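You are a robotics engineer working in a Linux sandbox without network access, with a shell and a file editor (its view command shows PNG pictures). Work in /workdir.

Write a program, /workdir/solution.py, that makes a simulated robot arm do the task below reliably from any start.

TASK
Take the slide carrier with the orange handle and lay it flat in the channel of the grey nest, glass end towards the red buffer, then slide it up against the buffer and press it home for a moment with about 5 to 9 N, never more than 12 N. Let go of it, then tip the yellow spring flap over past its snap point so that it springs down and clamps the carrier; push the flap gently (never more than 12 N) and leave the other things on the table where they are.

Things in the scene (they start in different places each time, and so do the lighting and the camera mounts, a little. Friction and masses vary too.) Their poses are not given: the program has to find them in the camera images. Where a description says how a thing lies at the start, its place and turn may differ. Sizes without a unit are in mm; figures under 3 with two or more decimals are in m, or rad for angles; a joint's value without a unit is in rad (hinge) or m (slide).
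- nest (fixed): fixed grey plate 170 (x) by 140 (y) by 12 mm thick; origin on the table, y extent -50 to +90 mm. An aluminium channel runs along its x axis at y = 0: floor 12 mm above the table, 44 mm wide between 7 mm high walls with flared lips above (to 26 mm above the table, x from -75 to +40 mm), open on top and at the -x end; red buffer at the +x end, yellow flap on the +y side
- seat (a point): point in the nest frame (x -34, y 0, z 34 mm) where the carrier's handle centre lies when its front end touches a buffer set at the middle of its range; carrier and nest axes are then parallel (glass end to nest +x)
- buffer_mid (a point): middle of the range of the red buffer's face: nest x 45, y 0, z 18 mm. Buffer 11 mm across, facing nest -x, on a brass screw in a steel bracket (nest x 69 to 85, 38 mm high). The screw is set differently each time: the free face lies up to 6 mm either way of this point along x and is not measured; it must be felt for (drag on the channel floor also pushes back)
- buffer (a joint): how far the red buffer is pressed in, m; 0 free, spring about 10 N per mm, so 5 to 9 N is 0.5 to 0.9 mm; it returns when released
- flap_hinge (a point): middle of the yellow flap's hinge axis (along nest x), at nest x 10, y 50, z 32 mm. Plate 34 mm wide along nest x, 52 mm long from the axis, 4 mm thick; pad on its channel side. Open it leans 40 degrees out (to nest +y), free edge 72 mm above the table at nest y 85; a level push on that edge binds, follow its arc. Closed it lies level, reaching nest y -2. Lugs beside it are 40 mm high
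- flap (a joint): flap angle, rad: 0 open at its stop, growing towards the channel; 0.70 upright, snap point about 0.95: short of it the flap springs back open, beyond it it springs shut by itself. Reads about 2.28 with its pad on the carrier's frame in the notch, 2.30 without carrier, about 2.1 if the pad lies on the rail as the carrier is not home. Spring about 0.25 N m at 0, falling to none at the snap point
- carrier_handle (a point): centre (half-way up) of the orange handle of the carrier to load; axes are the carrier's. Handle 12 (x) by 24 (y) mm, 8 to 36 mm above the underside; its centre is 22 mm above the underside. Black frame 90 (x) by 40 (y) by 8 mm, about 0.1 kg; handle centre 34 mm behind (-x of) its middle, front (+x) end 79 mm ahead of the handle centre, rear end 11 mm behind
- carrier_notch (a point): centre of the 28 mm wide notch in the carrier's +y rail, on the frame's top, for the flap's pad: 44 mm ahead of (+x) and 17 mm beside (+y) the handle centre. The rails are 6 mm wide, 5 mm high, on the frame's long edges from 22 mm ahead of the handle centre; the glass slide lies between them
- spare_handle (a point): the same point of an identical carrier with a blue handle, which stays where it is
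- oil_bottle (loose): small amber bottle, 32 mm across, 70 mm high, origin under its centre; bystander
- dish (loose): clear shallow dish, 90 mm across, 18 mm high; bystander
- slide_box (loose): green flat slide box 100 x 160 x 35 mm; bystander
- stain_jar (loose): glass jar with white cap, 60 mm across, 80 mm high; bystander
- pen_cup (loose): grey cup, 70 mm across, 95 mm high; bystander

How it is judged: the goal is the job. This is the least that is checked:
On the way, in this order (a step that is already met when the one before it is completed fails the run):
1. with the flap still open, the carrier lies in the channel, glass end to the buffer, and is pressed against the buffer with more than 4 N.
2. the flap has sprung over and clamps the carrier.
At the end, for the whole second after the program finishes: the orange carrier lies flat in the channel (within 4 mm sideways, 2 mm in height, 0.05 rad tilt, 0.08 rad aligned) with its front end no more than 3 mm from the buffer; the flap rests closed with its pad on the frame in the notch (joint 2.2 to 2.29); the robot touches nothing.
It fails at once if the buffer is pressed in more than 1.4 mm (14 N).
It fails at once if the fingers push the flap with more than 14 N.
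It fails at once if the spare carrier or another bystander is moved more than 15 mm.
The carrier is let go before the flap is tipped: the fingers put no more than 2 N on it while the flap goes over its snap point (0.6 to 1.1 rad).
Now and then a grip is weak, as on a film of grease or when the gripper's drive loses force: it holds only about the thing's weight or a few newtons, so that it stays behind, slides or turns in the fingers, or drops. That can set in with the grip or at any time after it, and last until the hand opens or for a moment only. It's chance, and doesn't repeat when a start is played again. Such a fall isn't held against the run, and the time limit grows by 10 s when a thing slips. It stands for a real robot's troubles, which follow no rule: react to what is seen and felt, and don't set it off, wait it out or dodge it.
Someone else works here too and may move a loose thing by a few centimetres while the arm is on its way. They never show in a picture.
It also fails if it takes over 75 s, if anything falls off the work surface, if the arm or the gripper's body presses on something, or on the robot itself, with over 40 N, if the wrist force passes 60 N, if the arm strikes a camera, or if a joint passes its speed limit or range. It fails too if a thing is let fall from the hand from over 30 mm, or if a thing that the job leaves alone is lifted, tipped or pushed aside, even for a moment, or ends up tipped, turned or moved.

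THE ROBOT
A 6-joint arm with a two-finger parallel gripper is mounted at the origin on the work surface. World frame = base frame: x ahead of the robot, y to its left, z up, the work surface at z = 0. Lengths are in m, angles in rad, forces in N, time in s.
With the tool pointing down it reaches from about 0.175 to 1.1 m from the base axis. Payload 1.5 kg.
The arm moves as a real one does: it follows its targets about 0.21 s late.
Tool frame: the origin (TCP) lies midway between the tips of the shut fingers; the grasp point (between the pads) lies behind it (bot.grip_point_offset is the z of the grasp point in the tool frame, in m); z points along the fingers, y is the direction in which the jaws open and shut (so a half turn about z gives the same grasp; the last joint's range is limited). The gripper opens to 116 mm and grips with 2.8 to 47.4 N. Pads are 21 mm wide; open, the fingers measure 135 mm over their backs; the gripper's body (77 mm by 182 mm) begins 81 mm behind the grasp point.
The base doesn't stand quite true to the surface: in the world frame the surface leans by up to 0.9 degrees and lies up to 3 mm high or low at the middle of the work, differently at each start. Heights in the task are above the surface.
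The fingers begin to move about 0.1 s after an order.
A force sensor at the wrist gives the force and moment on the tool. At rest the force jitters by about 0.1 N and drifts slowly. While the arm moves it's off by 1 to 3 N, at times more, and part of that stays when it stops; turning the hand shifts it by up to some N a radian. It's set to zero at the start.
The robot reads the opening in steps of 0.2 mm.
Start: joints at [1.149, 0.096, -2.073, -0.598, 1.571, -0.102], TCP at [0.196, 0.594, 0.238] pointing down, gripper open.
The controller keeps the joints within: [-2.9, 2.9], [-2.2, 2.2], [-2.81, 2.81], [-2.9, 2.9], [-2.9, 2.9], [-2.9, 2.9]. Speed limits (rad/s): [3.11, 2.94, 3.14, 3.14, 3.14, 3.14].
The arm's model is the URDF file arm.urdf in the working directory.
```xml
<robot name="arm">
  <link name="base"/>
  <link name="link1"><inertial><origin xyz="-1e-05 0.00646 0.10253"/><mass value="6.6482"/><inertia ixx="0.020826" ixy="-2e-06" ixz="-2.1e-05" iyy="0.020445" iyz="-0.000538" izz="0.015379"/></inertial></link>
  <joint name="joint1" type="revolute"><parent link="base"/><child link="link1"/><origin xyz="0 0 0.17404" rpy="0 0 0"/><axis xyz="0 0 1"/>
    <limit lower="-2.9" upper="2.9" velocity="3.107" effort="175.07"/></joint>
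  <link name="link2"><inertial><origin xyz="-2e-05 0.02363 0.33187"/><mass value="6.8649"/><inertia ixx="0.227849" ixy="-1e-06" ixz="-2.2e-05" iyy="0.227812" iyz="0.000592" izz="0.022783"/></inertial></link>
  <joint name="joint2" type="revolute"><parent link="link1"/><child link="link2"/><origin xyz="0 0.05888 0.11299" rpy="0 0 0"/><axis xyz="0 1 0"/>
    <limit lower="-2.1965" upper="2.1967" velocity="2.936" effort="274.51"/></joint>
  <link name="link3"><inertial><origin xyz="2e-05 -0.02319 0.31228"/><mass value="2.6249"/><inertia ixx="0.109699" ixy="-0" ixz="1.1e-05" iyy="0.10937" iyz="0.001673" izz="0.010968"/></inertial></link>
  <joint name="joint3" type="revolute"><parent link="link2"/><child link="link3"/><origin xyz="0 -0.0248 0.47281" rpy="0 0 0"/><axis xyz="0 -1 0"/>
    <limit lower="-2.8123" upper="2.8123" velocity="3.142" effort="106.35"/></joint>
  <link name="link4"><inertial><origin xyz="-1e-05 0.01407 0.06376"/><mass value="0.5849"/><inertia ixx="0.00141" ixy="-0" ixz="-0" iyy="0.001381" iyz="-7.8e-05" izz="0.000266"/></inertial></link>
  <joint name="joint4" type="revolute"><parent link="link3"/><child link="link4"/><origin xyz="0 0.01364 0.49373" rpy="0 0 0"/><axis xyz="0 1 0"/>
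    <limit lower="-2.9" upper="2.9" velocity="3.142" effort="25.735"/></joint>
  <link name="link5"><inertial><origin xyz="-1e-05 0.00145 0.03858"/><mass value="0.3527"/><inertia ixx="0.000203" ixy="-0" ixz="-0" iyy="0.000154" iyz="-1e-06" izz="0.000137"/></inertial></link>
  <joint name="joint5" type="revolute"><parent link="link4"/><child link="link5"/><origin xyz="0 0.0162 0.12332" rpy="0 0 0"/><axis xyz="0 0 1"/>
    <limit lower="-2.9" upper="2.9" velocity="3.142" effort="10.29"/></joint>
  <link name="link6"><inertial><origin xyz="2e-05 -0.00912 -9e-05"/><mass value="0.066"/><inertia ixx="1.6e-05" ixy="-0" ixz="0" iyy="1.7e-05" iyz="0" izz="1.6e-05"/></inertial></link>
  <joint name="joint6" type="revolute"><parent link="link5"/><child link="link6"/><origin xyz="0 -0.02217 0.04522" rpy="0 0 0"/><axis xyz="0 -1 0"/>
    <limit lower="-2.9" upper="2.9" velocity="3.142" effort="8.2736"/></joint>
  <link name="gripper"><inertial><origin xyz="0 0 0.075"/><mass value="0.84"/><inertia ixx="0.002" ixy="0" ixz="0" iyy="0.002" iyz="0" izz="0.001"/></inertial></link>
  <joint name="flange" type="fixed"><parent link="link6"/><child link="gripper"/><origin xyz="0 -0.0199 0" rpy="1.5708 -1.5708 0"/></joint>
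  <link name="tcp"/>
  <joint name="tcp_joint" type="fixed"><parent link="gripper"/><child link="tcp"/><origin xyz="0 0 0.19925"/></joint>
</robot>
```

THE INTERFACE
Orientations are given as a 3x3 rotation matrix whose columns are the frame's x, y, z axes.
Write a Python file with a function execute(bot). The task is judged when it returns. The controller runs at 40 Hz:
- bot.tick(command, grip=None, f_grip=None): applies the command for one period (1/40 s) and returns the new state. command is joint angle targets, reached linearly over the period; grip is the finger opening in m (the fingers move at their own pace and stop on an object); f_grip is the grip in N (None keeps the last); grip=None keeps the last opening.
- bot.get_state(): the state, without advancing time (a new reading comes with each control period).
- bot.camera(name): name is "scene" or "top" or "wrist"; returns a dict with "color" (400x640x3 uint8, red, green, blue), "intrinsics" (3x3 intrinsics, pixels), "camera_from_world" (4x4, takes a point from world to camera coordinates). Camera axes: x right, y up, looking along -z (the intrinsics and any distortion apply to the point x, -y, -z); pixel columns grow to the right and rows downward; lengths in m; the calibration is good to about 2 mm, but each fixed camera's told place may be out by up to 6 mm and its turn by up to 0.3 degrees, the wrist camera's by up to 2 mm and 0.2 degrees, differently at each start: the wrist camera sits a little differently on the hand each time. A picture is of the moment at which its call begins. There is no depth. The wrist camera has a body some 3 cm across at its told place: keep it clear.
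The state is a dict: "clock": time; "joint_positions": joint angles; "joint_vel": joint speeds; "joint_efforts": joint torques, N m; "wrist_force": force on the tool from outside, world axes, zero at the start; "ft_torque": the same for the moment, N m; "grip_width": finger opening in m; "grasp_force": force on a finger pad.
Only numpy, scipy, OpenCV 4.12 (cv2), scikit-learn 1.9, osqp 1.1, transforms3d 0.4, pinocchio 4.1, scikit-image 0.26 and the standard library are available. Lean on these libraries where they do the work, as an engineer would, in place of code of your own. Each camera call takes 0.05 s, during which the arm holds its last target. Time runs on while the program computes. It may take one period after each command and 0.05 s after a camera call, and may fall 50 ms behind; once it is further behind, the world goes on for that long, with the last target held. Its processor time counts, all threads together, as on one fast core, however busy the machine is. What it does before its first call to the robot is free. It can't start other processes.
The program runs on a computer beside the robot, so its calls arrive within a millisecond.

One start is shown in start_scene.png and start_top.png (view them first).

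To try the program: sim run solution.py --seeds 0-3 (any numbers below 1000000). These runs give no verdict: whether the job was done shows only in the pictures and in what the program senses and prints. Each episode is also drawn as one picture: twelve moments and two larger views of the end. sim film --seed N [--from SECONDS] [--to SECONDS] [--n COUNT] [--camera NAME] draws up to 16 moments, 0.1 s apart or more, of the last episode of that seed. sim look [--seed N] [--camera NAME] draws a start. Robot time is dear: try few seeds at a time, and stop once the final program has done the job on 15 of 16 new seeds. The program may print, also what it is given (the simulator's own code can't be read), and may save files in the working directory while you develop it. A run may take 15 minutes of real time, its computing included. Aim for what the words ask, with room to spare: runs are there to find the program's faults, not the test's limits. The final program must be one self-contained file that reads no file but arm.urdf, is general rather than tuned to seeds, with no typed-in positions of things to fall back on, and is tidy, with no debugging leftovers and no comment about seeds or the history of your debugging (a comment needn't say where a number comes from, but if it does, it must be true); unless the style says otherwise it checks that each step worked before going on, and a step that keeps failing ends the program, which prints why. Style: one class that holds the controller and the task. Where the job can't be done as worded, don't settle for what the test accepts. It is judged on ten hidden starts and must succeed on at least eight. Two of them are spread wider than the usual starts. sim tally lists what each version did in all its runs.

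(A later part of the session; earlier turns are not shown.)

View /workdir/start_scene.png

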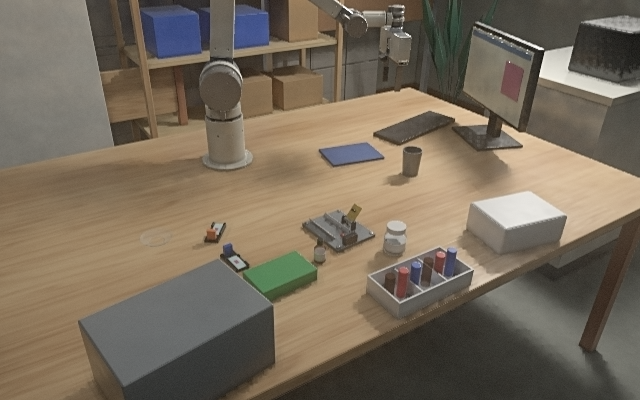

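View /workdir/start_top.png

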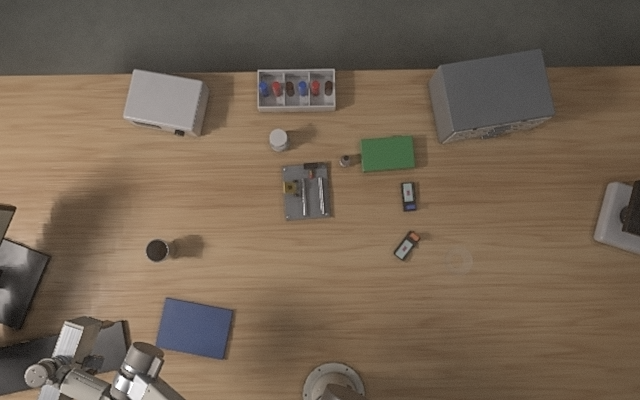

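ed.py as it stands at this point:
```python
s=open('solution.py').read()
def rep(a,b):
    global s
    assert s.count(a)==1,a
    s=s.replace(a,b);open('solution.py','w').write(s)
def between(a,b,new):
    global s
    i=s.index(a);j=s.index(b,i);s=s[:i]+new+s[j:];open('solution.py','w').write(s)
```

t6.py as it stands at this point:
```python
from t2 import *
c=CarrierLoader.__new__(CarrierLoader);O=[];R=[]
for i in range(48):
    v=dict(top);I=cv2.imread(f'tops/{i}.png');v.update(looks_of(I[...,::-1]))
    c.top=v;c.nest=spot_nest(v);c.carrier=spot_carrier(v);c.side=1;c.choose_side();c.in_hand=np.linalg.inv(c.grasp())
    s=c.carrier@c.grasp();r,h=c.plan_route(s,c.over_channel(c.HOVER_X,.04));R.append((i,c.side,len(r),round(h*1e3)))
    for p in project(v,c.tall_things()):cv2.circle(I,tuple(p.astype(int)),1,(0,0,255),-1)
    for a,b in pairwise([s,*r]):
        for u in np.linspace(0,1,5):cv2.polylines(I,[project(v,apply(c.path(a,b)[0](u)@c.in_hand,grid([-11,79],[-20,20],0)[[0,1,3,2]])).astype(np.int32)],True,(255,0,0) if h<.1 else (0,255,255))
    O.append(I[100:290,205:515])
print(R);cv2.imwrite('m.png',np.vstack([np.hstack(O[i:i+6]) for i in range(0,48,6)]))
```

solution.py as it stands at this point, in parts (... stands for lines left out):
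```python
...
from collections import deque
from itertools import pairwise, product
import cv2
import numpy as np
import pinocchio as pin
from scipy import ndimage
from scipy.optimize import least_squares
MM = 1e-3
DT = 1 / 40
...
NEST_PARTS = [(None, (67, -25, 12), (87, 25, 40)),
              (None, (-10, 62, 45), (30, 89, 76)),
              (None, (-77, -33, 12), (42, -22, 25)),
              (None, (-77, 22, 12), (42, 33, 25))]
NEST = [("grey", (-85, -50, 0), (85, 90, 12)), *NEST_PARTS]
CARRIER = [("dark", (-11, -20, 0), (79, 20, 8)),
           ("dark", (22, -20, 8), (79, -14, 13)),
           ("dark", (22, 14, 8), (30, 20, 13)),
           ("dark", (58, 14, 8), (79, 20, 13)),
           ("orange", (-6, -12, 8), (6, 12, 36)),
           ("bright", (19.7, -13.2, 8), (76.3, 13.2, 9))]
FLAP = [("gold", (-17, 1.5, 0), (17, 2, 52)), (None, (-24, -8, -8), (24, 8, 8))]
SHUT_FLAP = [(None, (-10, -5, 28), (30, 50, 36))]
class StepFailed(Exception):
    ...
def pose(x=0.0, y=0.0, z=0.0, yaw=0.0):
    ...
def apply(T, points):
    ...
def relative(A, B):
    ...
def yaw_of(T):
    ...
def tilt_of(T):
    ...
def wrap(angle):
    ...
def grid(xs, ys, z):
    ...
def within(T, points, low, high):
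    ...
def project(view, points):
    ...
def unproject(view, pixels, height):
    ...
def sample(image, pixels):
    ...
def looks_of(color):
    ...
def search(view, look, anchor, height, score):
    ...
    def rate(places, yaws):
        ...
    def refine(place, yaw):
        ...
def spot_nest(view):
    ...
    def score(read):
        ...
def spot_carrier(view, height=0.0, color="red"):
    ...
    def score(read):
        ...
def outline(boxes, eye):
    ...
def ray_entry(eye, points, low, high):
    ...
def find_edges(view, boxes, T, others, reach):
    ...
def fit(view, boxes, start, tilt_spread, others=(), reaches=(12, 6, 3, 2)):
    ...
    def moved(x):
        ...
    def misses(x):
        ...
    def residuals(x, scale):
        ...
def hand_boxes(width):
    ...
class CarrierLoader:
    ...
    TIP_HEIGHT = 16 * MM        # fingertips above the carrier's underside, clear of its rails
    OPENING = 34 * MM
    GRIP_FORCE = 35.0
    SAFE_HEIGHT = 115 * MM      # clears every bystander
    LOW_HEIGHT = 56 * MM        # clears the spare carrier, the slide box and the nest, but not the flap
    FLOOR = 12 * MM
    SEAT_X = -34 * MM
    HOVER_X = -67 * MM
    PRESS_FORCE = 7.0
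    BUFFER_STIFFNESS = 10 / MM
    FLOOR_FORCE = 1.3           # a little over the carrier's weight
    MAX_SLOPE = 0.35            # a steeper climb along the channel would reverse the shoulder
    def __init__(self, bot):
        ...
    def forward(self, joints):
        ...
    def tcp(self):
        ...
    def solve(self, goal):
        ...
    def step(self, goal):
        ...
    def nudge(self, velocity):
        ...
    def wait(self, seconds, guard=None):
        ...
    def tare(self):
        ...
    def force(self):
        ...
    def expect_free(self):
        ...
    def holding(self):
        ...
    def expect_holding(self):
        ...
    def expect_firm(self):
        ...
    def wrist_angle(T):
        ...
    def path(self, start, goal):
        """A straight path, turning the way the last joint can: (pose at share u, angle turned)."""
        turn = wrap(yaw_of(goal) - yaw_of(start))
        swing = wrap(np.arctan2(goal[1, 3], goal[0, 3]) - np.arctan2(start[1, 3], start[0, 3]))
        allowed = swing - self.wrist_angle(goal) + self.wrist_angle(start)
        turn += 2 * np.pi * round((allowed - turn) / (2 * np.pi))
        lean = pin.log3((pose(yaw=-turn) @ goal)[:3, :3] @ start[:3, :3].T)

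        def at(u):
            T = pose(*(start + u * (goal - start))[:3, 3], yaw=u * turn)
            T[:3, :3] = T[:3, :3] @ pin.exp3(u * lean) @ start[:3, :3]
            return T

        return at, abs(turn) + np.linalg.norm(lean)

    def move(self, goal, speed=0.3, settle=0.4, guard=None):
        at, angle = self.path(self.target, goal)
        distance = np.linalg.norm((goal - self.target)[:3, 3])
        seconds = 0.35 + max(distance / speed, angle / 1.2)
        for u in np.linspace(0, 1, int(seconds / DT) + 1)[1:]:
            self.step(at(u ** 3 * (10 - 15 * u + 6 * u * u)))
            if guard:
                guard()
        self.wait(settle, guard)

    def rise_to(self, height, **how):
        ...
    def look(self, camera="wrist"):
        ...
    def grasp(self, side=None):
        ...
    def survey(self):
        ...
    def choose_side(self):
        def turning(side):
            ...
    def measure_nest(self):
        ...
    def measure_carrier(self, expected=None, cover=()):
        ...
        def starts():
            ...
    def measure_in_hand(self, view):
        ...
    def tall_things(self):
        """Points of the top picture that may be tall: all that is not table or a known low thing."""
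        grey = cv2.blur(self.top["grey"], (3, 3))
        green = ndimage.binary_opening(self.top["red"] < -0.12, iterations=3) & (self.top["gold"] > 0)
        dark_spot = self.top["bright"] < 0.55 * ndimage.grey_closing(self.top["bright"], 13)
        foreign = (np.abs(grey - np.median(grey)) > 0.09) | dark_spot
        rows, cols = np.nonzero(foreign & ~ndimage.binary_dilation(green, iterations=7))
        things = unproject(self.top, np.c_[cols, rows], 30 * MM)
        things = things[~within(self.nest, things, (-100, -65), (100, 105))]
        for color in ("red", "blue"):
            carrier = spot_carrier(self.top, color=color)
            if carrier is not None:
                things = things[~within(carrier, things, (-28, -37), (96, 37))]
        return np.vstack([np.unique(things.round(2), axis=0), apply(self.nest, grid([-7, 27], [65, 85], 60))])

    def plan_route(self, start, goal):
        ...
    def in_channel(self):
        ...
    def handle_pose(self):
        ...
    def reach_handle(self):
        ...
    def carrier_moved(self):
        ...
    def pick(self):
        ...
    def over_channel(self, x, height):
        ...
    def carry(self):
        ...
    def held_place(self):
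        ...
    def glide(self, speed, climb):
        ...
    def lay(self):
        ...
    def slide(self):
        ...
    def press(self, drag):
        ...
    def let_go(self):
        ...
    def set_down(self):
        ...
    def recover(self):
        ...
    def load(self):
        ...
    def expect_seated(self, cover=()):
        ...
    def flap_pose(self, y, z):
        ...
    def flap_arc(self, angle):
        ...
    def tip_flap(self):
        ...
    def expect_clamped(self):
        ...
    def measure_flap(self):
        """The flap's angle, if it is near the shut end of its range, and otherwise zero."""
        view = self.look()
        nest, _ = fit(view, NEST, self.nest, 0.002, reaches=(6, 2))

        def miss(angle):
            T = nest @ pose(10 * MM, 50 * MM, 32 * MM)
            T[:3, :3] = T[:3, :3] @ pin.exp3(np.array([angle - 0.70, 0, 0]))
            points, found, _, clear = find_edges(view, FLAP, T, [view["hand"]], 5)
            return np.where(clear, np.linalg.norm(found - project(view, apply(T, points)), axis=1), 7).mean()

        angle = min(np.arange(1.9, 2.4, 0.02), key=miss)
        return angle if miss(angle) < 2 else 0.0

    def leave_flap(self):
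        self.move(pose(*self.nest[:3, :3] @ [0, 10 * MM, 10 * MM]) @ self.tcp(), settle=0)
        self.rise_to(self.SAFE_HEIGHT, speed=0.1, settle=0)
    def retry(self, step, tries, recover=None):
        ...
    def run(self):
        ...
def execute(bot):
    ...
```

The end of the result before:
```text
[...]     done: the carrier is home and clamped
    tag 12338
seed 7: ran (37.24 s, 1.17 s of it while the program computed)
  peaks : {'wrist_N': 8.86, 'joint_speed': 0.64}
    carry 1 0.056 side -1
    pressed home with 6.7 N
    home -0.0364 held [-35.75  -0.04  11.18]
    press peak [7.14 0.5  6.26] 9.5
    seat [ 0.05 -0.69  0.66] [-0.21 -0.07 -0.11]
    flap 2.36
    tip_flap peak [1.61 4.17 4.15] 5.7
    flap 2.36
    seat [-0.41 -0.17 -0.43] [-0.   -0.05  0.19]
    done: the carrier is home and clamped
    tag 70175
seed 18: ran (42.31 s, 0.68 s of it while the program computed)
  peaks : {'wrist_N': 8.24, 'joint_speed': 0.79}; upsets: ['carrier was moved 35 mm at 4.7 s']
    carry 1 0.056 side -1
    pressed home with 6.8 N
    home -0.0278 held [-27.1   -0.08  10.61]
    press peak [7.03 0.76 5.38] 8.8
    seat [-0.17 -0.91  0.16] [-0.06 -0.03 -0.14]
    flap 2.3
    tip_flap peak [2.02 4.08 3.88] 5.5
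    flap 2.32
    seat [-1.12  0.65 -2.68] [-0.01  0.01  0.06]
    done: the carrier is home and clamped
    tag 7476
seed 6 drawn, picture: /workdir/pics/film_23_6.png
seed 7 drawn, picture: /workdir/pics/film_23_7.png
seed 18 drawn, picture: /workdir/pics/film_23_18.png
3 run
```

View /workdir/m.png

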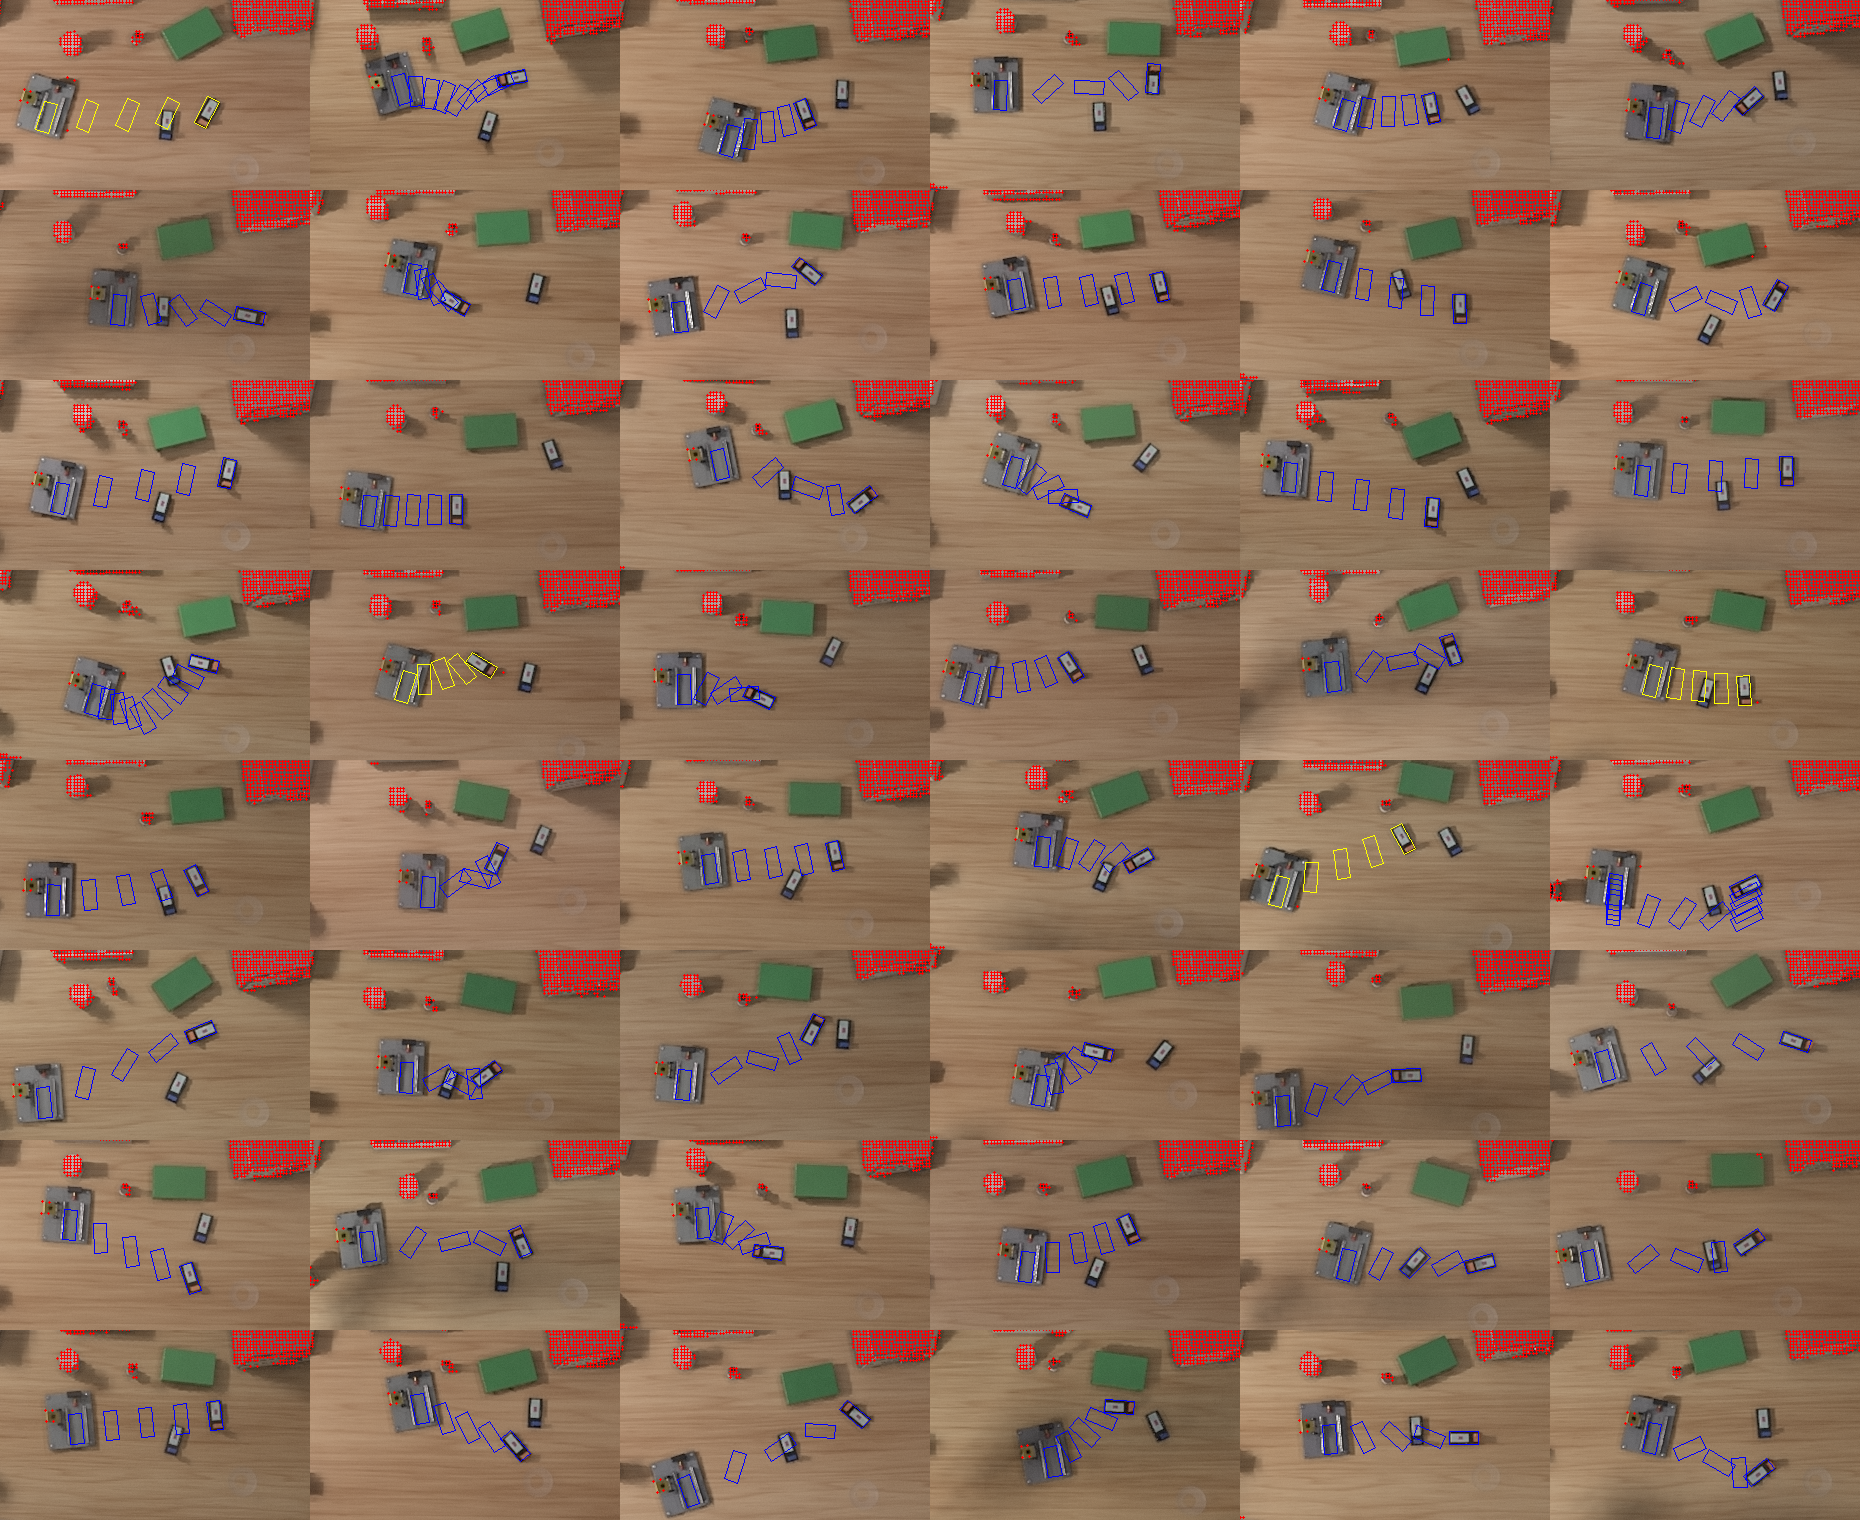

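```bash
cd /workdir; python - <<'E'
from ed import *
rep('''        foreign = (np.abs(grey - np.median(grey)) > 0.09) | dark_spot
''','''        foreign = grey - np.median(grey) > np.where(dark_spot, 0.045, 0.09)
''')
rep("return at, abs(turn) + np","return at, max(abs(turn), abs(turn - swing)) + np")
rep("angle / 1.2)","angle / 1.1)")
rep("< 2.19","< 2.2");rep("np.arange(1.9, 2.4, 0.02)","np.arange(1.9, 2.45, 0.02)")
E
python t6.py | grep -o '([0-9]*, -\?1, [0-9], 115)'; sed -n '/^class CarrierLoader/,$p' solution.py; awk 'length>112' solution.py
```

View /workdir/m.png

```text
class CarrierLoader:
    """The arm's controller and the steps of the task."""

    TIP_HEIGHT = 16 * MM        # fingertips above the carrier's underside, clear of its rails
    OPENING = 34 * MM
    GRIP_FORCE = 35.0
    SAFE_HEIGHT = 115 * MM      # clears every bystander
    LOW_HEIGHT = 56 * MM        # clears the spare carrier, the slide box and the nest, but not the flap
    FLOOR = 12 * MM
    SEAT_X = -34 * MM
    HOVER_X = -67 * MM
    PRESS_FORCE = 7.0
    BUFFER_STIFFNESS = 10 / MM
    FLOOR_FORCE = 1.3           # a little over the carrier's weight
    MAX_SLOPE = 0.35            # a steeper climb along the channel would reverse the shoulder

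    def __init__(self, bot):
        self.model = pin.buildModelFromUrdf("arm.urdf")
        self.data = self.model.createData()
        self.tcp_frame = self.model.getFrameId("tcp")
        self.bot = bot
        self.state = bot.get_state()
        self.joints = np.array(self.state["joint_positions"])
        self.home = self.target = self.tcp()
        self.opening = self.OPENING
        self.forces = deque([self.state["wrist_force"]], maxlen=8)
        self.force_zero = np.zeros(3)
        self.top = self.nest = self.carrier = self.in_hand = self.held_width = None
        self.seated = None      # the carrier's pose when it just touches the buffer
        self.side = 1           # the side of the carrier, +y or -y, that the wrist camera is on
        self.support = None     # while the carrier is in the air, the height it can be set down at

    # Arm and senses

    def forward(self, joints):
        pin.framesForwardKinematics(self.model, self.data, joints)
        return self.data.oMf[self.tcp_frame].homogeneous

    def tcp(self):
        return self.forward(np.array(self.state["joint_positions"]))

    def solve(self, goal):
        joints = self.joints
        for _ in range(20):
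            error = pin.log6(relative(self.forward(joints), goal)).vector
            if np.linalg.norm(error) < 1e-6:
                if np.all(np.abs(joints) < self.model.upperPositionLimit - 0.02):
                    return joints
                break
            jacobian = pin.computeFrameJacobian(self.model, self.data, joints, self.tcp_frame)
            joints = joints + np.linalg.lstsq(jacobian, error, rcond=1e-3)[0]
        raise StepFailed("a pose is out of the arm's reach")

    def step(self, goal):
        self.joints, self.target = self.solve(goal), goal
        self.state = self.bot.tick(self.joints, grip=self.opening, f_grip=self.GRIP_FORCE)
        self.forces.append(self.state["wrist_force"])

    def nudge(self, velocity):
        """Move for one period at a velocity given in mm/s along the nest's axes."""
        self.step(pose(*self.nest[:3, :3] @ velocity * MM * DT) @ self.target)

    def wait(self, seconds, guard=None):
        for _ in range(round(seconds / DT)):
            self.step(self.target)
            if guard:
                guard()

    def tare(self):
        self.force_zero = np.mean(self.forces, axis=0)

    def force(self):
        """Force on the tool since the last tare, along the nest's axes."""
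        return (np.mean(list(self.forces)[-2:], axis=0) - self.force_zero) @ self.nest[:3, :3]

    def expect_free(self):
        if np.linalg.norm(self.force()) > 8:
            self.support = None
            self.step(self.tcp())
            raise StepFailed("the hand met something on its way")

    def holding(self):
        return 6 * MM < self.state["grip_width"] < self.OPENING - 4 * MM

    def expect_holding(self):
        if not self.holding():
            raise StepFailed("the carrier is not in the fingers")

    def expect_firm(self):
        """Fingers that have been prised apart would ram the buffer when their force came back."""
        if (abs(self.state["grip_width"] - self.held_width) > 0.7 * MM
                or self.state["grasp_force"] < self.GRIP_FORCE / 2):
            raise StepFailed("the grip has gone slack")

    @staticmethod
    def wrist_angle(T):
        """The last joint's angle, near enough, for a tool that points down."""
        return wrap(np.arctan2(T[1, 3], T[0, 3]) - 0.042 / np.hypot(*T[:2, 3]) - yaw_of(T))

    def path(self, start, goal):
        """A straight path, turning the way the last joint can: (pose at share u, angle turned)."""
        turn = wrap(yaw_of(goal) - yaw_of(start))
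        swing = wrap(np.arctan2(goal[1, 3], goal[0, 3]) - np.arctan2(start[1, 3], start[0, 3]))
        allowed = swing - self.wrist_angle(goal) + self.wrist_angle(start)
        turn += 2 * np.pi * round((allowed - turn) / (2 * np.pi))
        lean = pin.log3((pose(yaw=-turn) @ goal)[:3, :3] @ start[:3, :3].T)

        def at(u):
            T = pose(*(start + u * (goal - start))[:3, 3], yaw=u * turn)
            T[:3, :3] = T[:3, :3] @ pin.exp3(u * lean) @ start[:3, :3]
            return T

        return at, max(abs(turn), abs(turn - swing)) + np.linalg.norm(lean)

    def move(self, goal, speed=0.3, settle=0.4, guard=None):
        at, angle = self.path(self.target, goal)
        distance = np.linalg.norm((goal - self.target)[:3, 3])
        seconds = 0.35 + max(distance / speed, angle / 1.1)
        for u in np.linspace(0, 1, int(seconds / DT) + 1)[1:]:
            self.step(at(u ** 3 * (10 - 15 * u + 6 * u * u)))
            if guard:
                guard()
        self.wait(settle, guard)

    def rise_to(self, height, **how):
        self.move(pose(z=max(height - self.target[2, 3], 0)) @ self.target, **how)

    def look(self, camera="wrist"):
        view = dict(self.bot.camera(camera))
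        view.update(looks_of(view["color"]), hand=(self.tcp(), hand_boxes(self.state["grip_width"])))
        return view

    def grasp(self, side=None):
        """The tool in the carrier's frame. The jaws take the handle's broad faces, so that they
        square the carrier up and push it home without relying on friction."""
        s = side or self.side
        return np.array([[0, s, 0, 0], [s, 0, 0, 0], [0, 0, -1, self.TIP_HEIGHT], [0, 0, 0, 1]], float)

    # Finding things

    def survey(self):
        self.top = self.look("top")
        self.carrier = spot_carrier(self.top)
        if self.nest is None:
            self.nest = spot_nest(self.top)
        if self.nest is None or self.carrier is None:
            raise StepFailed("the top camera does not show the nest and an upright orange carrier")

    def choose_side(self):
        def turning(side):
            pick, place = (self.wrist_angle(T @ self.grasp(side)) for T in (self.carrier, self.nest))
            return abs(pick - place) + 100 * max(max(abs(pick), abs(place)) - 2.4, 0)

        self.side = min((self.side, -self.side), key=lambda side: turning(side) + (side != self.side))

    def measure_nest(self):
        self.choose_side()
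        self.move(self.nest @ pose(y=(20 - 20 * self.side) * MM, z=self.SAFE_HEIGHT) @ self.grasp())
        view = self.look()
        rough = spot_nest(view)
        if rough is None:
            raise StepFailed("the wrist camera does not show the nest")
        nest, agreement = fit(view, NEST, rough, 0.01)
        if agreement < 0.6:
            raise StepFailed("the nest's outline does not fit the picture")
        self.nest = nest

    def measure_carrier(self, expected=None, cover=()):
        """The pose of the carrier from a new wrist picture: lying level if that fits, or tilted."""
        view = self.look()
        hiding = [(self.nest, [*NEST_PARTS, *cover])]

        def starts():
            yield expected
            for height in (0, self.FLOOR, 2 * self.FLOOR):
                yield spot_carrier(view, height)

        best, best_agreement = None, 0.5
        for start in starts():
            if start is None:
                continue
            for tilt_spread, handicap in ((0.005, 0), (0.3, 0.1)):
                found, agreement = fit(view, CARRIER, start, tilt_spread, hiding)
                if agreement - handicap > best_agreement and tilt_of(found) < 0.7:
                    best, best_agreement = found, agreement - handicap
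                if best_agreement > 0.85:
                    return best
        if best is None:
            raise StepFailed("the wrist camera does not show the carrier")
        return best

    def measure_in_hand(self, view):
        """Update the carrier's pose in the tool frame; says whether it still sits firmly there."""
        tcp = view["hand"][0]
        found, agreement = fit(view, CARRIER, tcp @ self.in_hand, 0.005, reaches=(6, 3, 2))
        if agreement < 0.85:
            turned, turned_agreement = fit(view, CARRIER, tcp @ self.in_hand, 0.3)
            if turned_agreement > agreement + 0.1:
                found, agreement = turned, turned_agreement
        if agreement < 0.5:
            return False
        self.in_hand = relative(tcp, found)
        slip = self.grasp() @ self.in_hand
        return tilt_of(slip) < 0.08 and np.linalg.norm(slip[:3, 3]) < 8 * MM

    def tall_things(self):
        """Points of the top picture that may be tall: all that is not table or a known low thing."""
        grey = cv2.blur(self.top["grey"], (3, 3))
        green = ndimage.binary_opening(self.top["red"] < -0.12, iterations=3) & (self.top["gold"] > 0)
        dark_spot = self.top["bright"] < 0.55 * ndimage.grey_closing(self.top["bright"], 13)
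        foreign = grey - np.median(grey) > np.where(dark_spot, 0.045, 0.09)
        rows, cols = np.nonzero(foreign & ~ndimage.binary_dilation(green, iterations=7))
        things = unproject(self.top, np.c_[cols, rows], 30 * MM)
        things = things[~within(self.nest, things, (-100, -65), (100, 105))]
        for color in ("red", "blue"):
            carrier = spot_carrier(self.top, color=color)
            if carrier is not None:
                things = things[~within(carrier, things, (-28, -37), (96, 37))]
        return np.vstack([np.unique(things.round(2), axis=0), apply(self.nest, grid([-7, 27], [65, 85], 60))])

    def plan_route(self, start, goal):
        """Waypoints and height for the carry: low, so that a slip does little harm, if need be by a
        detour towards the base, and high only if no low way is clear."""
        things = self.tall_things()
        middle = self.path(start, goal)[0](0.5)
        inward = -middle[:2, 3] / np.linalg.norm(middle[:2, 3])
        detours = [[pose(*inward * d) @ middle] for d in (0.06, 0.12)]
        detours.append([pose(*inward * 0.1) @ start, pose(*inward * 0.06) @ goal])
        for via in [[], *detours]:
            legs = [self.path(a, b)[0] for a, b in pairwise([start, *via, goal])]
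            if not any(within(at(u) @ self.in_hand, things, (-50, -60), (120, 60)).any()
                       for at in legs for u in np.linspace(0, 1, 20)):
                return [*via, goal], self.LOW_HEIGHT
        return [goal], self.SAFE_HEIGHT

    # Loading the carrier

    def in_channel(self):
        place = relative(self.nest, self.carrier)
        return abs(place[0, 3]) < 0.1 and abs(place[1, 3]) < 6 * MM and abs(yaw_of(place)) < 0.15

    def handle_pose(self):
        """Where to grip. In the channel the jaws shut off centre, drawing the carrier off the buffer."""
        return self.carrier @ pose(-5 * MM if self.in_channel() else 0) @ self.grasp()

    def reach_handle(self):
        """Come down around the handle, looking again at each stage in case it has been moved."""
        if self.carrier is None:
            self.rise_to(self.home[2, 3], settle=0)
            self.move(self.home)
            self.survey()
        self.choose_side()
        level = pose(*self.carrier[:2, 3], yaw=yaw_of(self.carrier))
        self.move(level @ pose(20 * MM, -self.side * 15 * MM, self.SAFE_HEIGHT - 0.01) @ self.grasp())
        self.carrier = None
        self.carrier = self.measure_carrier()
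        self.choose_side()
        for _ in range(4):
            self.move(pose(z=38 * MM) @ self.handle_pose(), speed=0.15)
            if self.carrier_moved():
                continue
            self.tare()
            self.move(self.handle_pose(), speed=0.04, settle=0.3, guard=self.expect_free)
            if not self.carrier_moved():
                return
            self.move(pose(z=38 * MM) @ self.target, speed=0.15, settle=0.1)
        raise StepFailed("the carrier does not stay in one place")

    def carrier_moved(self):
        before, self.carrier = self.carrier, self.measure_carrier(self.carrier)
        change = relative(before, self.carrier)
        return np.linalg.norm(change[:2, 3]) > 4 * MM or abs(yaw_of(change)) > 0.1

    def pick(self):
        self.opening = 0.0
        for _ in range(20):
            width = self.state["grip_width"]
            self.wait(0.1)
            if self.state["grasp_force"] > 1 and abs(self.state["grip_width"] - width) < 0.3 * MM:
                break
        self.wait(0.1)
        self.expect_holding()
        self.held_width = self.state["grip_width"]
        self.expect_firm()
        self.in_hand = np.linalg.inv(self.grasp())
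        self.support = self.carrier[2, 3]
        back = self.nest[:3, 0] * (-8 * MM if self.in_channel() else 0)
        self.move(pose(*back[:2], 18 * MM) @ self.target, speed=0.06, guard=self.expect_holding)
        if not self.measure_in_hand(self.look()):
            raise StepFailed("the carrier slipped as it was lifted")
        self.expect_firm()

    def over_channel(self, x, height):
        """The tool pose that holds the carrier in line with the channel, its underside at a height."""
        return self.nest @ pose(x, z=height) @ np.linalg.inv(self.in_hand)

    def carry(self):
        hover = self.over_channel(self.HOVER_X, 40 * MM)
        self.support = self.nest[2, 3] + self.FLOOR
        if not self.in_channel():
            route, height = self.plan_route(self.target, hover)
            height += self.nest[2, 3] + self.TIP_HEIGHT
            self.rise_to(height, speed=0.15, settle=0, guard=self.expect_holding)
            for stop in route:
                self.move(pose(z=height - stop[2, 3]) @ stop, speed=0.15, settle=0.1, guard=self.expect_holding)
        self.move(hover, speed=0.15, guard=self.expect_holding)
        view = self.look()
        if not self.measure_in_hand(view):
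            raise StepFailed("the carrier slipped on the way")
        held = (self.tcp() @ self.in_hand, CARRIER)
        nest, agreement = fit(view, NEST, self.nest, 0.002, [held], reaches=(8, 3, 2))
        if agreement < 0.6:
            raise StepFailed("the nest is not under the carrier")
        self.nest = nest

    def held_place(self):
        """Where the held carrier is, in the nest's frame."""
        return relative(self.nest, self.tcp() @ self.in_hand)[:3, 3]

    def glide(self, speed, climb):
        """One period along the channel, in mm/s, yielding to its walls."""
        sideways = self.force()[1]
        self.nudge([speed, np.clip(0.4 * (sideways - np.clip(sideways, -0.7, 0.7)), -2, 2), climb])
        self.expect_firm()

    def lay(self):
        """Land the carrier on a forward slope: the joints stick for a while if they have to reverse."""
        self.wait(0.2)
        self.tare()
        self.move(self.over_channel(self.HOVER_X + 6 * MM, self.FLOOR + 3 * MM),
                  speed=0.025, settle=0, guard=self.expect_free)
        self.expect_holding()
        self.held_width = self.state["grip_width"]
        for _ in range(round(4 / DT)):
            self.glide(4, climb=-2)
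            _, sideways, up = self.force()
            if up > self.FLOOR_FORCE + 0.5 * abs(sideways):
                break
        else:
            raise StepFailed("the channel's floor was not felt")
        self.support = None
        for _ in range(6):
            self.glide(4, climb=2)      # take back what the target had run ahead of the arm
        if self.held_place()[2] > self.FLOOR + 4 * MM:
            raise StepFailed("the carrier came to rest above the channel's floor")

    def slide(self):
        """Slide on until the buffer is felt. Returns the drag on the way there.

        The hand takes the carrier's weight for the last stretch, so that little drag is left.
        """
        pushes = deque([0.0] * 10, maxlen=40)
        relief = 0.4
        for _ in range(round(14 / DT)):
            to_seat = self.SEAT_X - self.held_place()[0]
            if to_seat < -10 * MM:
                break
            lead = (self.target - self.tcp())[:3, 3] @ self.nest[:3, 0]
            speed = 0.5 if lead > 2.5 * MM else 5 if to_seat > 10 * MM else 2.5
            slope = np.clip(0.06 * (self.force()[2] - self.FLOOR_FORCE), 0, self.MAX_SLOPE)
            if to_seat < 16 * MM and relief > 0:
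                slope = max(slope, 0.15)
                relief -= slope * speed * DT
            self.glide(speed, slope * speed)
            pushes.append(-self.force()[0])
            drag = np.clip(np.median(pushes), -1.5, 2.5)
            if pushes[-1] > (drag + 2 if to_seat < 9 * MM else self.PRESS_FORCE):
                return drag
        raise StepFailed("the buffer was not felt")

    def press(self, drag):
        """Press the carrier home. Returns its pose there."""
        held = 0
        for _ in range(round(9 / DT)):
            force = -self.force()[0] - drag
            short = self.PRESS_FORCE - force
            held = held + DT if short < 1.2 else 0
            if held > 0.6 or short < -3:
                break
            speed = np.clip(0.45 * short, 0, 2)
            self.glide(speed, speed * self.MAX_SLOPE * np.clip(self.force()[2] - 0.5, 0, 1))
        else:
            raise StepFailed("the pressing force was not reached")
        home = self.held_place()[0]
        if abs(home - self.SEAT_X) > 10 * MM:
            raise StepFailed("the carrier stopped where the buffer cannot be")
        print(f"pressed home with {force:.1f} N")
        return self.nest @ pose(home - force / self.BUFFER_STIFFNESS, z=self.FLOOR)

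    def let_go(self):
        """Ease the fingers apart first, so that the buffer's spring does not kick the carrier back."""
        if self.holding():
            relaxed = pose(*np.clip(self.force()[0], -8, 0) * 0.2 * MM * self.nest[:3, 0]) @ self.tcp()
            for opening in self.state["grip_width"] + np.linspace(0, 7, 28) * MM:
                self.opening = opening
                self.step(relaxed)
        self.opening = self.OPENING
        self.support = None
        self.wait(0.5)
        if self.state["grip_width"] < self.OPENING - 8 * MM:
            raise StepFailed("the fingers did not open")

    def set_down(self):
        self.tare()
        while self.holding() and self.force()[2] < 2:
            underside = apply(self.tcp() @ self.in_hand, grid([-11, 79], [-20, 20], 0))
            gap = (underside[:, 2].min() - self.support) / MM
            if gap < -6:
                break
            self.nudge([0, 0, -np.interp(gap, [4, 12], [4, 12])])

    def recover(self):
        """Set down what is still held and draw back, ready to look for the carrier again."""
        if self.opening == 0:
            self.wait(0.4)
            self.carrier = self.tcp() @ np.linalg.inv(self.grasp())
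            if self.support is not None:
                self.set_down()
            self.let_go()
        self.rise_to(self.SAFE_HEIGHT, speed=0.15, settle=0)

    def load(self):
        self.reach_handle()
        self.pick()
        self.carry()
        self.lay()
        self.carrier = self.seated = self.press(self.slide())
        self.let_go()
        self.move(pose(z=68 * MM) @ self.target, speed=0.12)
        self.expect_seated()

    def expect_seated(self, cover=()):
        self.carrier = self.measure_carrier(self.seated, cover)
        offset = relative(self.seated, self.carrier)
        if np.any(np.abs(offset[:3, 3]) > np.array([2.5, 4, 6]) * MM) or tilt_of(offset) > 0.08:
            raise StepFailed("the carrier does not lie flat against the buffer")

    # Closing the flap

    def flap_pose(self, y, z):
        """The tool with the shut fingers' leading edge at nest y and their tips at nest z, in mm."""
        return self.nest @ pose(10 * MM, (y + 10.5) * MM, z * MM - self.TIP_HEIGHT) @ self.grasp()

    def flap_arc(self, angle):
        """The tool pose that holds the flap at an angle. The fingers rise a little faster than the
        free edge, so that friction lifts it; past upright their tips push on the plate's back."""
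        lean = 0.70 - angle
        overlap = 7 + 9 * max(lean, 0)
        z = 32 + 52 * np.cos(lean) - 2 * np.sin(lean) - overlap
        y = 50 + 52 * np.sin(lean) + 2 * np.cos(lean) - overlap * np.tan(min(lean, 0))
        return self.flap_pose(y, z)

    def tip_flap(self):
        self.opening = 0.0
        self.move(self.flap_pose(95, 100), speed=0.2, settle=0.2)
        self.tare()
        self.move(self.flap_pose(93, 55), speed=0.07, guard=self.expect_free)
        self.tare()
        self.move(self.flap_arc(-0.08), speed=0.02, settle=0, guard=self.expect_free)
        angle = -0.08
        while angle < 1.25:
            angle += DT * np.interp(angle, [0.1, 0.4], [0.15, 0.45])
            self.step(self.flap_arc(angle))
            if np.linalg.norm(self.force()) > 9.5:
                raise StepFailed("the flap binds")
        self.wait(0.3)
        self.rise_to(self.SAFE_HEIGHT, speed=0.15, settle=0)
        aside = pose(65 * MM, (30 * self.side - 5) * MM, self.SAFE_HEIGHT - self.TIP_HEIGHT)
        self.move(self.nest @ aside @ self.grasp(), speed=0.15, settle=0.5)
        if self.measure_flap() == 0:
            raise StepFailed("the flap did not spring shut")

    def expect_clamped(self):
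        if self.measure_flap() < 2.2:
            raise StepFailed("the flap is not down in the carrier's notch")
        self.expect_seated(SHUT_FLAP)

    def measure_flap(self):
        """The flap's angle, if it is near the shut end of its range, and otherwise zero."""
        view = self.look()
        nest, _ = fit(view, NEST, self.nest, 0.002, reaches=(6, 2))

        def miss(angle):
            T = nest @ pose(10 * MM, 50 * MM, 32 * MM)
            T[:3, :3] = T[:3, :3] @ pin.exp3(np.array([angle - 0.70, 0, 0]))
            points, found, _, clear = find_edges(view, FLAP, T, [view["hand"]], 5)
            return np.where(clear, np.linalg.norm(found - project(view, apply(T, points)), axis=1), 7).mean()

        angle = min(np.arange(1.9, 2.45, 0.02), key=miss)
        return angle if miss(angle) < 2 else 0.0

    def leave_flap(self):
        self.move(pose(*self.nest[:3, :3] @ [0, 10 * MM, 10 * MM]) @ self.tcp(), settle=0)
        self.rise_to(self.SAFE_HEIGHT, speed=0.1, settle=0)

    def retry(self, step, tries, recover=None):
        for left in reversed(range(tries)):
            try:
                return step()
            except StepFailed as failure:
                print(f"{step.__name__} at {self.state['clock']:.1f} s: {failure}")
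                if recover:
                    recover()
                if not left:
                    raise

    def run(self):
        try:
            self.retry(self.survey, 3)
            self.retry(self.measure_nest, 3)
            self.retry(self.load, 4, self.recover)
            self.retry(self.tip_flap, 3, self.leave_flap)
            self.retry(self.expect_clamped, 2)
            print("done: the carrier is home and clamped")
        except StepFailed as failure:
            print(f"giving up: {failure}")


def execute(bot):
    CarrierLoader(bot).run()
```

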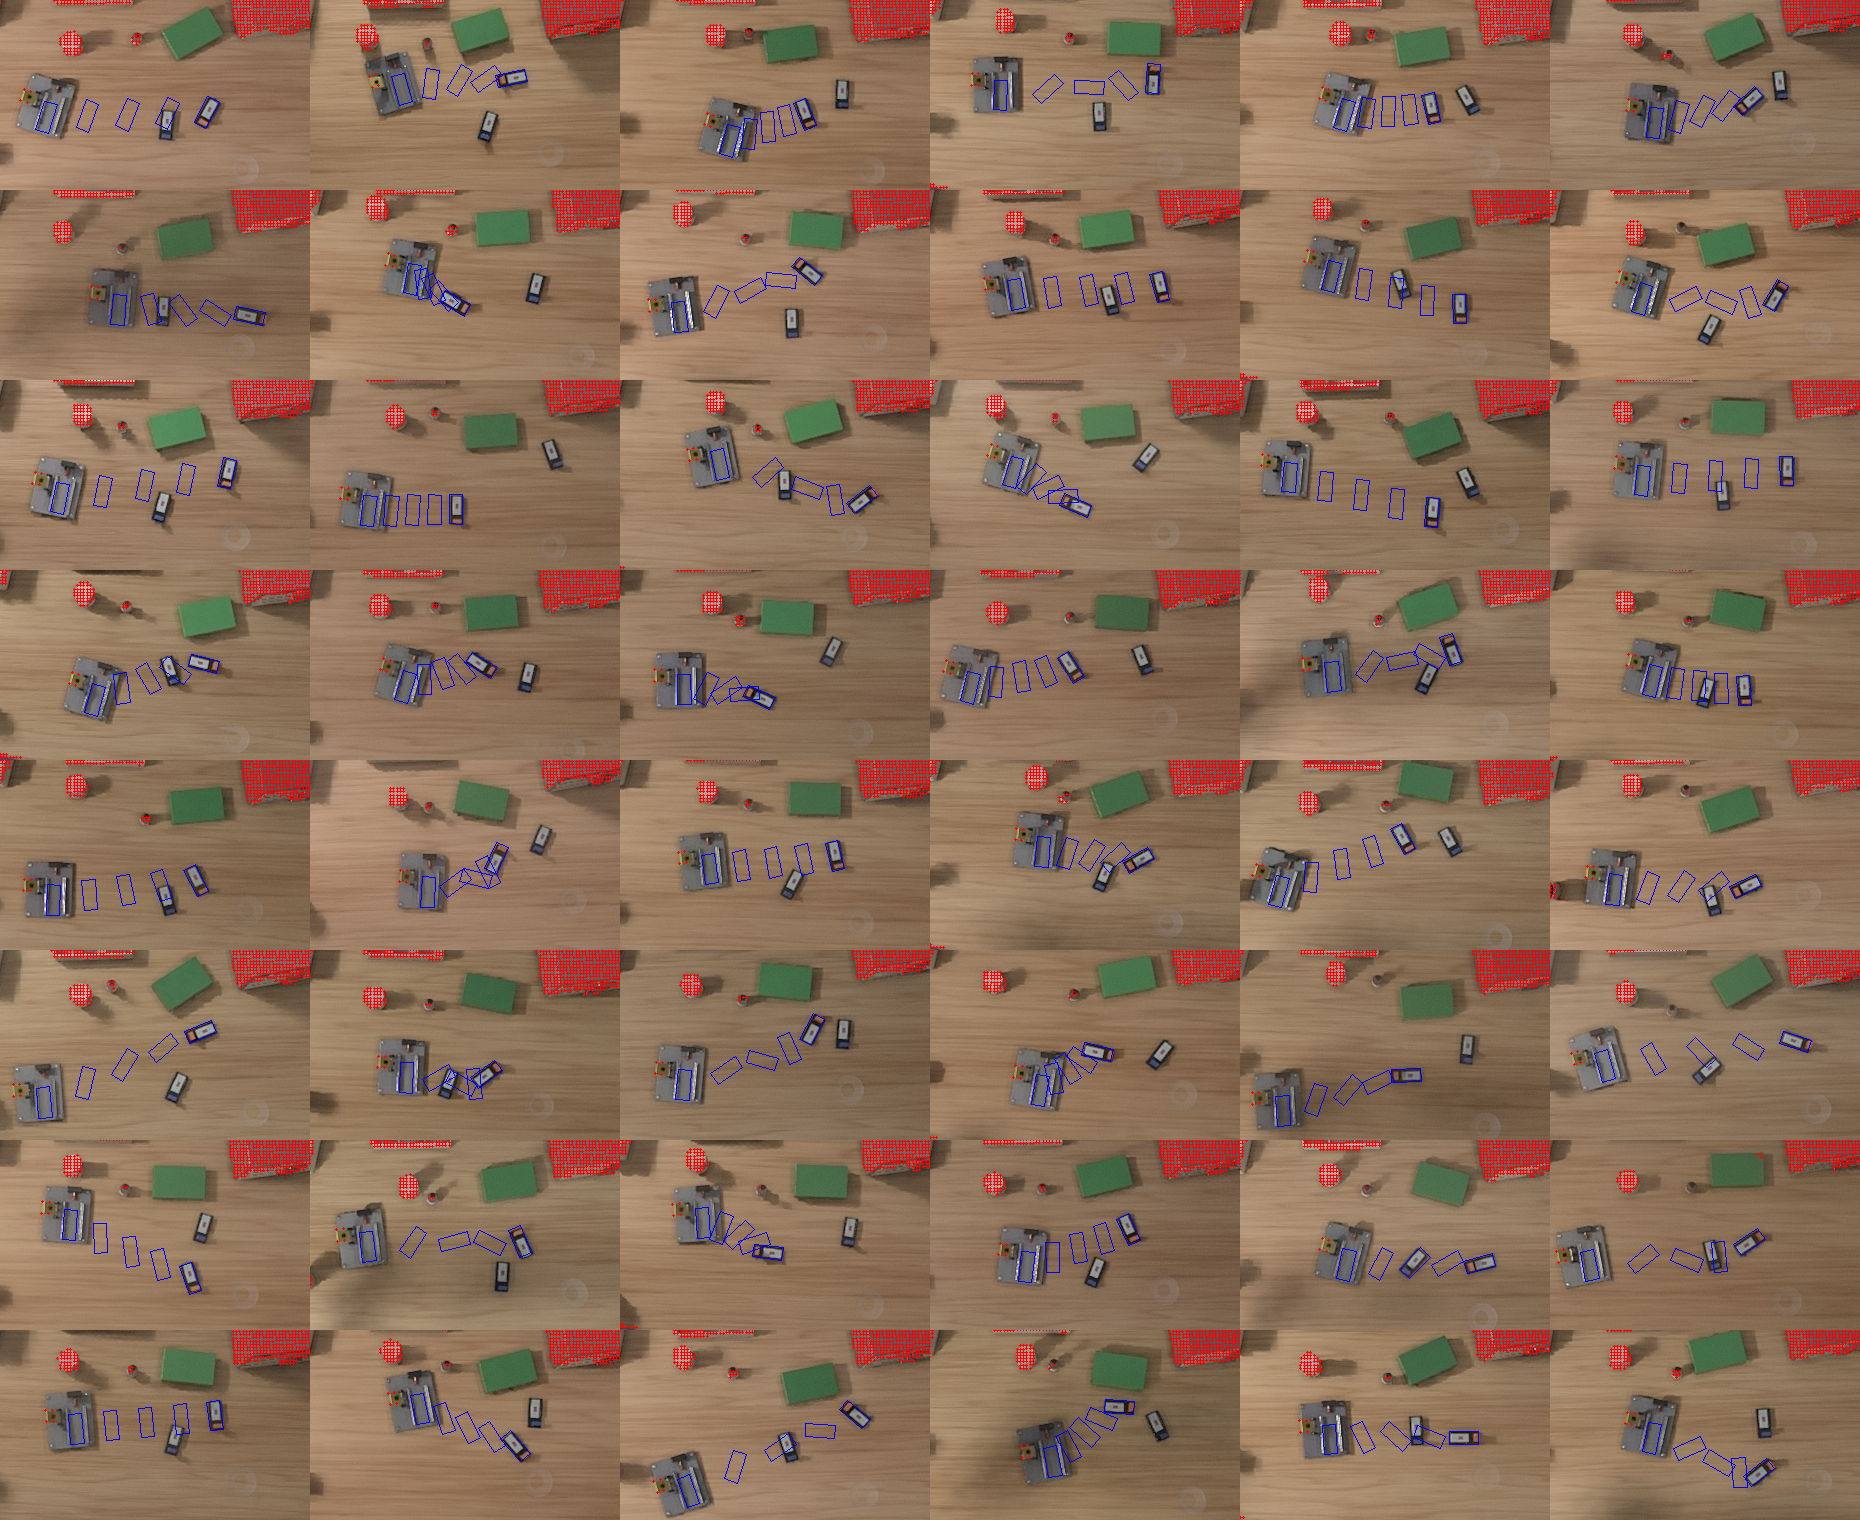

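```bash
cd /workdir; python - <<'E'
from ed import *
rep("dark_spot, 0.045,","dark_spot, 0.032,")
rep("    HOVER_X = -67 * MM\n","    HOVER_X = -67 * MM          # nest x of the handle as the carrier is lowered, well short of the buffer\n")
E
python t6.py | grep -o '([0-9]*, -\?1, [0-9], 115)'; sim run solution.py --seeds 5000-5007 | sed 's/(forces smoothed.*limit)//' | grep -v printed:
```

```text
seed 5000: ran (37.93 s, 0.33 s of it while the program computed)
  peaks : {'wrist_N': 7.71, 'joint_speed': 0.29}; upsets: ['carrier was moved 32 mm at 3.9 s']
    pressed home with 6.8 N
    done: the carrier is home and clamped
seed 5001: ran (53.76 s, 3.71 s of it while the program computed)
  peaks : {'wrist_N': 9.44, 'joint_speed': 0.34}
    load at 16.4 s: the hand met something on its way
    load at 27.7 s: the hand met something on its way
    load at 39.1 s: the hand met something on its way
    load at 47.9 s: the carrier slipped as it was lifted
    giving up: the carrier slipped as it was lifted
seed 5002: ran (39.68 s, 0.83 s of it while the program computed)
  peaks : {'wrist_N': 8.36, 'joint_speed': 0.57}; upsets: ['carrier was moved 31 mm at 5.0 s']
    pressed home with 6.9 N
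    done: the carrier is home and clamped
seed 5003: ran (51.33 s, 3.35 s of it while the program computed)
  peaks : {'wrist_N': 10.52, 'joint_speed': 0.31}; upsets: ['carrier was moved 25 mm at 3.6 s']
    load at 14.8 s: the hand met something on its way
    load at 24.8 s: the carrier slipped on the way
    load at 39.5 s: the hand met something on its way
    load at 47.5 s: the grip has gone slack
    giving up: the grip has gone slack
seed 5004: ran (55.42 s, 3.19 s of it while the program computed)
  peaks : {'wrist_N': 9.08, 'joint_speed': 0.36}
    load at 17.5 s: the hand met something on its way
    load at 28.9 s: the hand met something on its way
    load at 40.4 s: the hand met something on its way
    load at 51.6 s: the hand met something on its way
    giving up: the hand met something on its way
seed 5005: ran (54.74 s, 0.62 s of it while the program computed)
  peaks : {'wrist_N': 10.07, 'joint_speed': 0.54}
    load at 19.5 s: the hand met something on its way
    pressed home with 6.8 N
    done: the carrier is home and clamped
seed 5006: ran (50.22 s, 1.37 s of it while the program computed)
  peaks : {'wrist_N': 9.01, 'joint_speed': 0.36}
    load at 16.4 s: the carrier came to rest above the channel's floor
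    pressed home with 6.6 N
    done: the carrier is home and clamped
seed 5007: ran (45.41 s, 0.68 s of it while the program computed)
  peaks : {'wrist_N': 8.09, 'joint_speed': 0.51}
    load at 10.5 s: the grip has gone slack
    pressed home with 6.8 N
    done: the carrier is home and clamped
seed 5000 drawn, picture: /workdir/pics/film_31_5000.png
seed 5001 drawn, picture: /workdir/pics/film_31_5001.png
seed 5002 drawn, picture: /workdir/pics/film_31_5002.png
seed 5003 drawn, picture: /workdir/pics/film_31_5003.png
seed 5004 drawn, picture: /workdir/pics/film_31_5004.png
seed 5005 drawn, picture: /workdir/pics/film_31_5005.png
seed 5006 drawn, picture: /workdir/pics/film_31_5006.png
seed 5007 drawn, picture: /workdir/pics/film_31_5007.png
8 run
```

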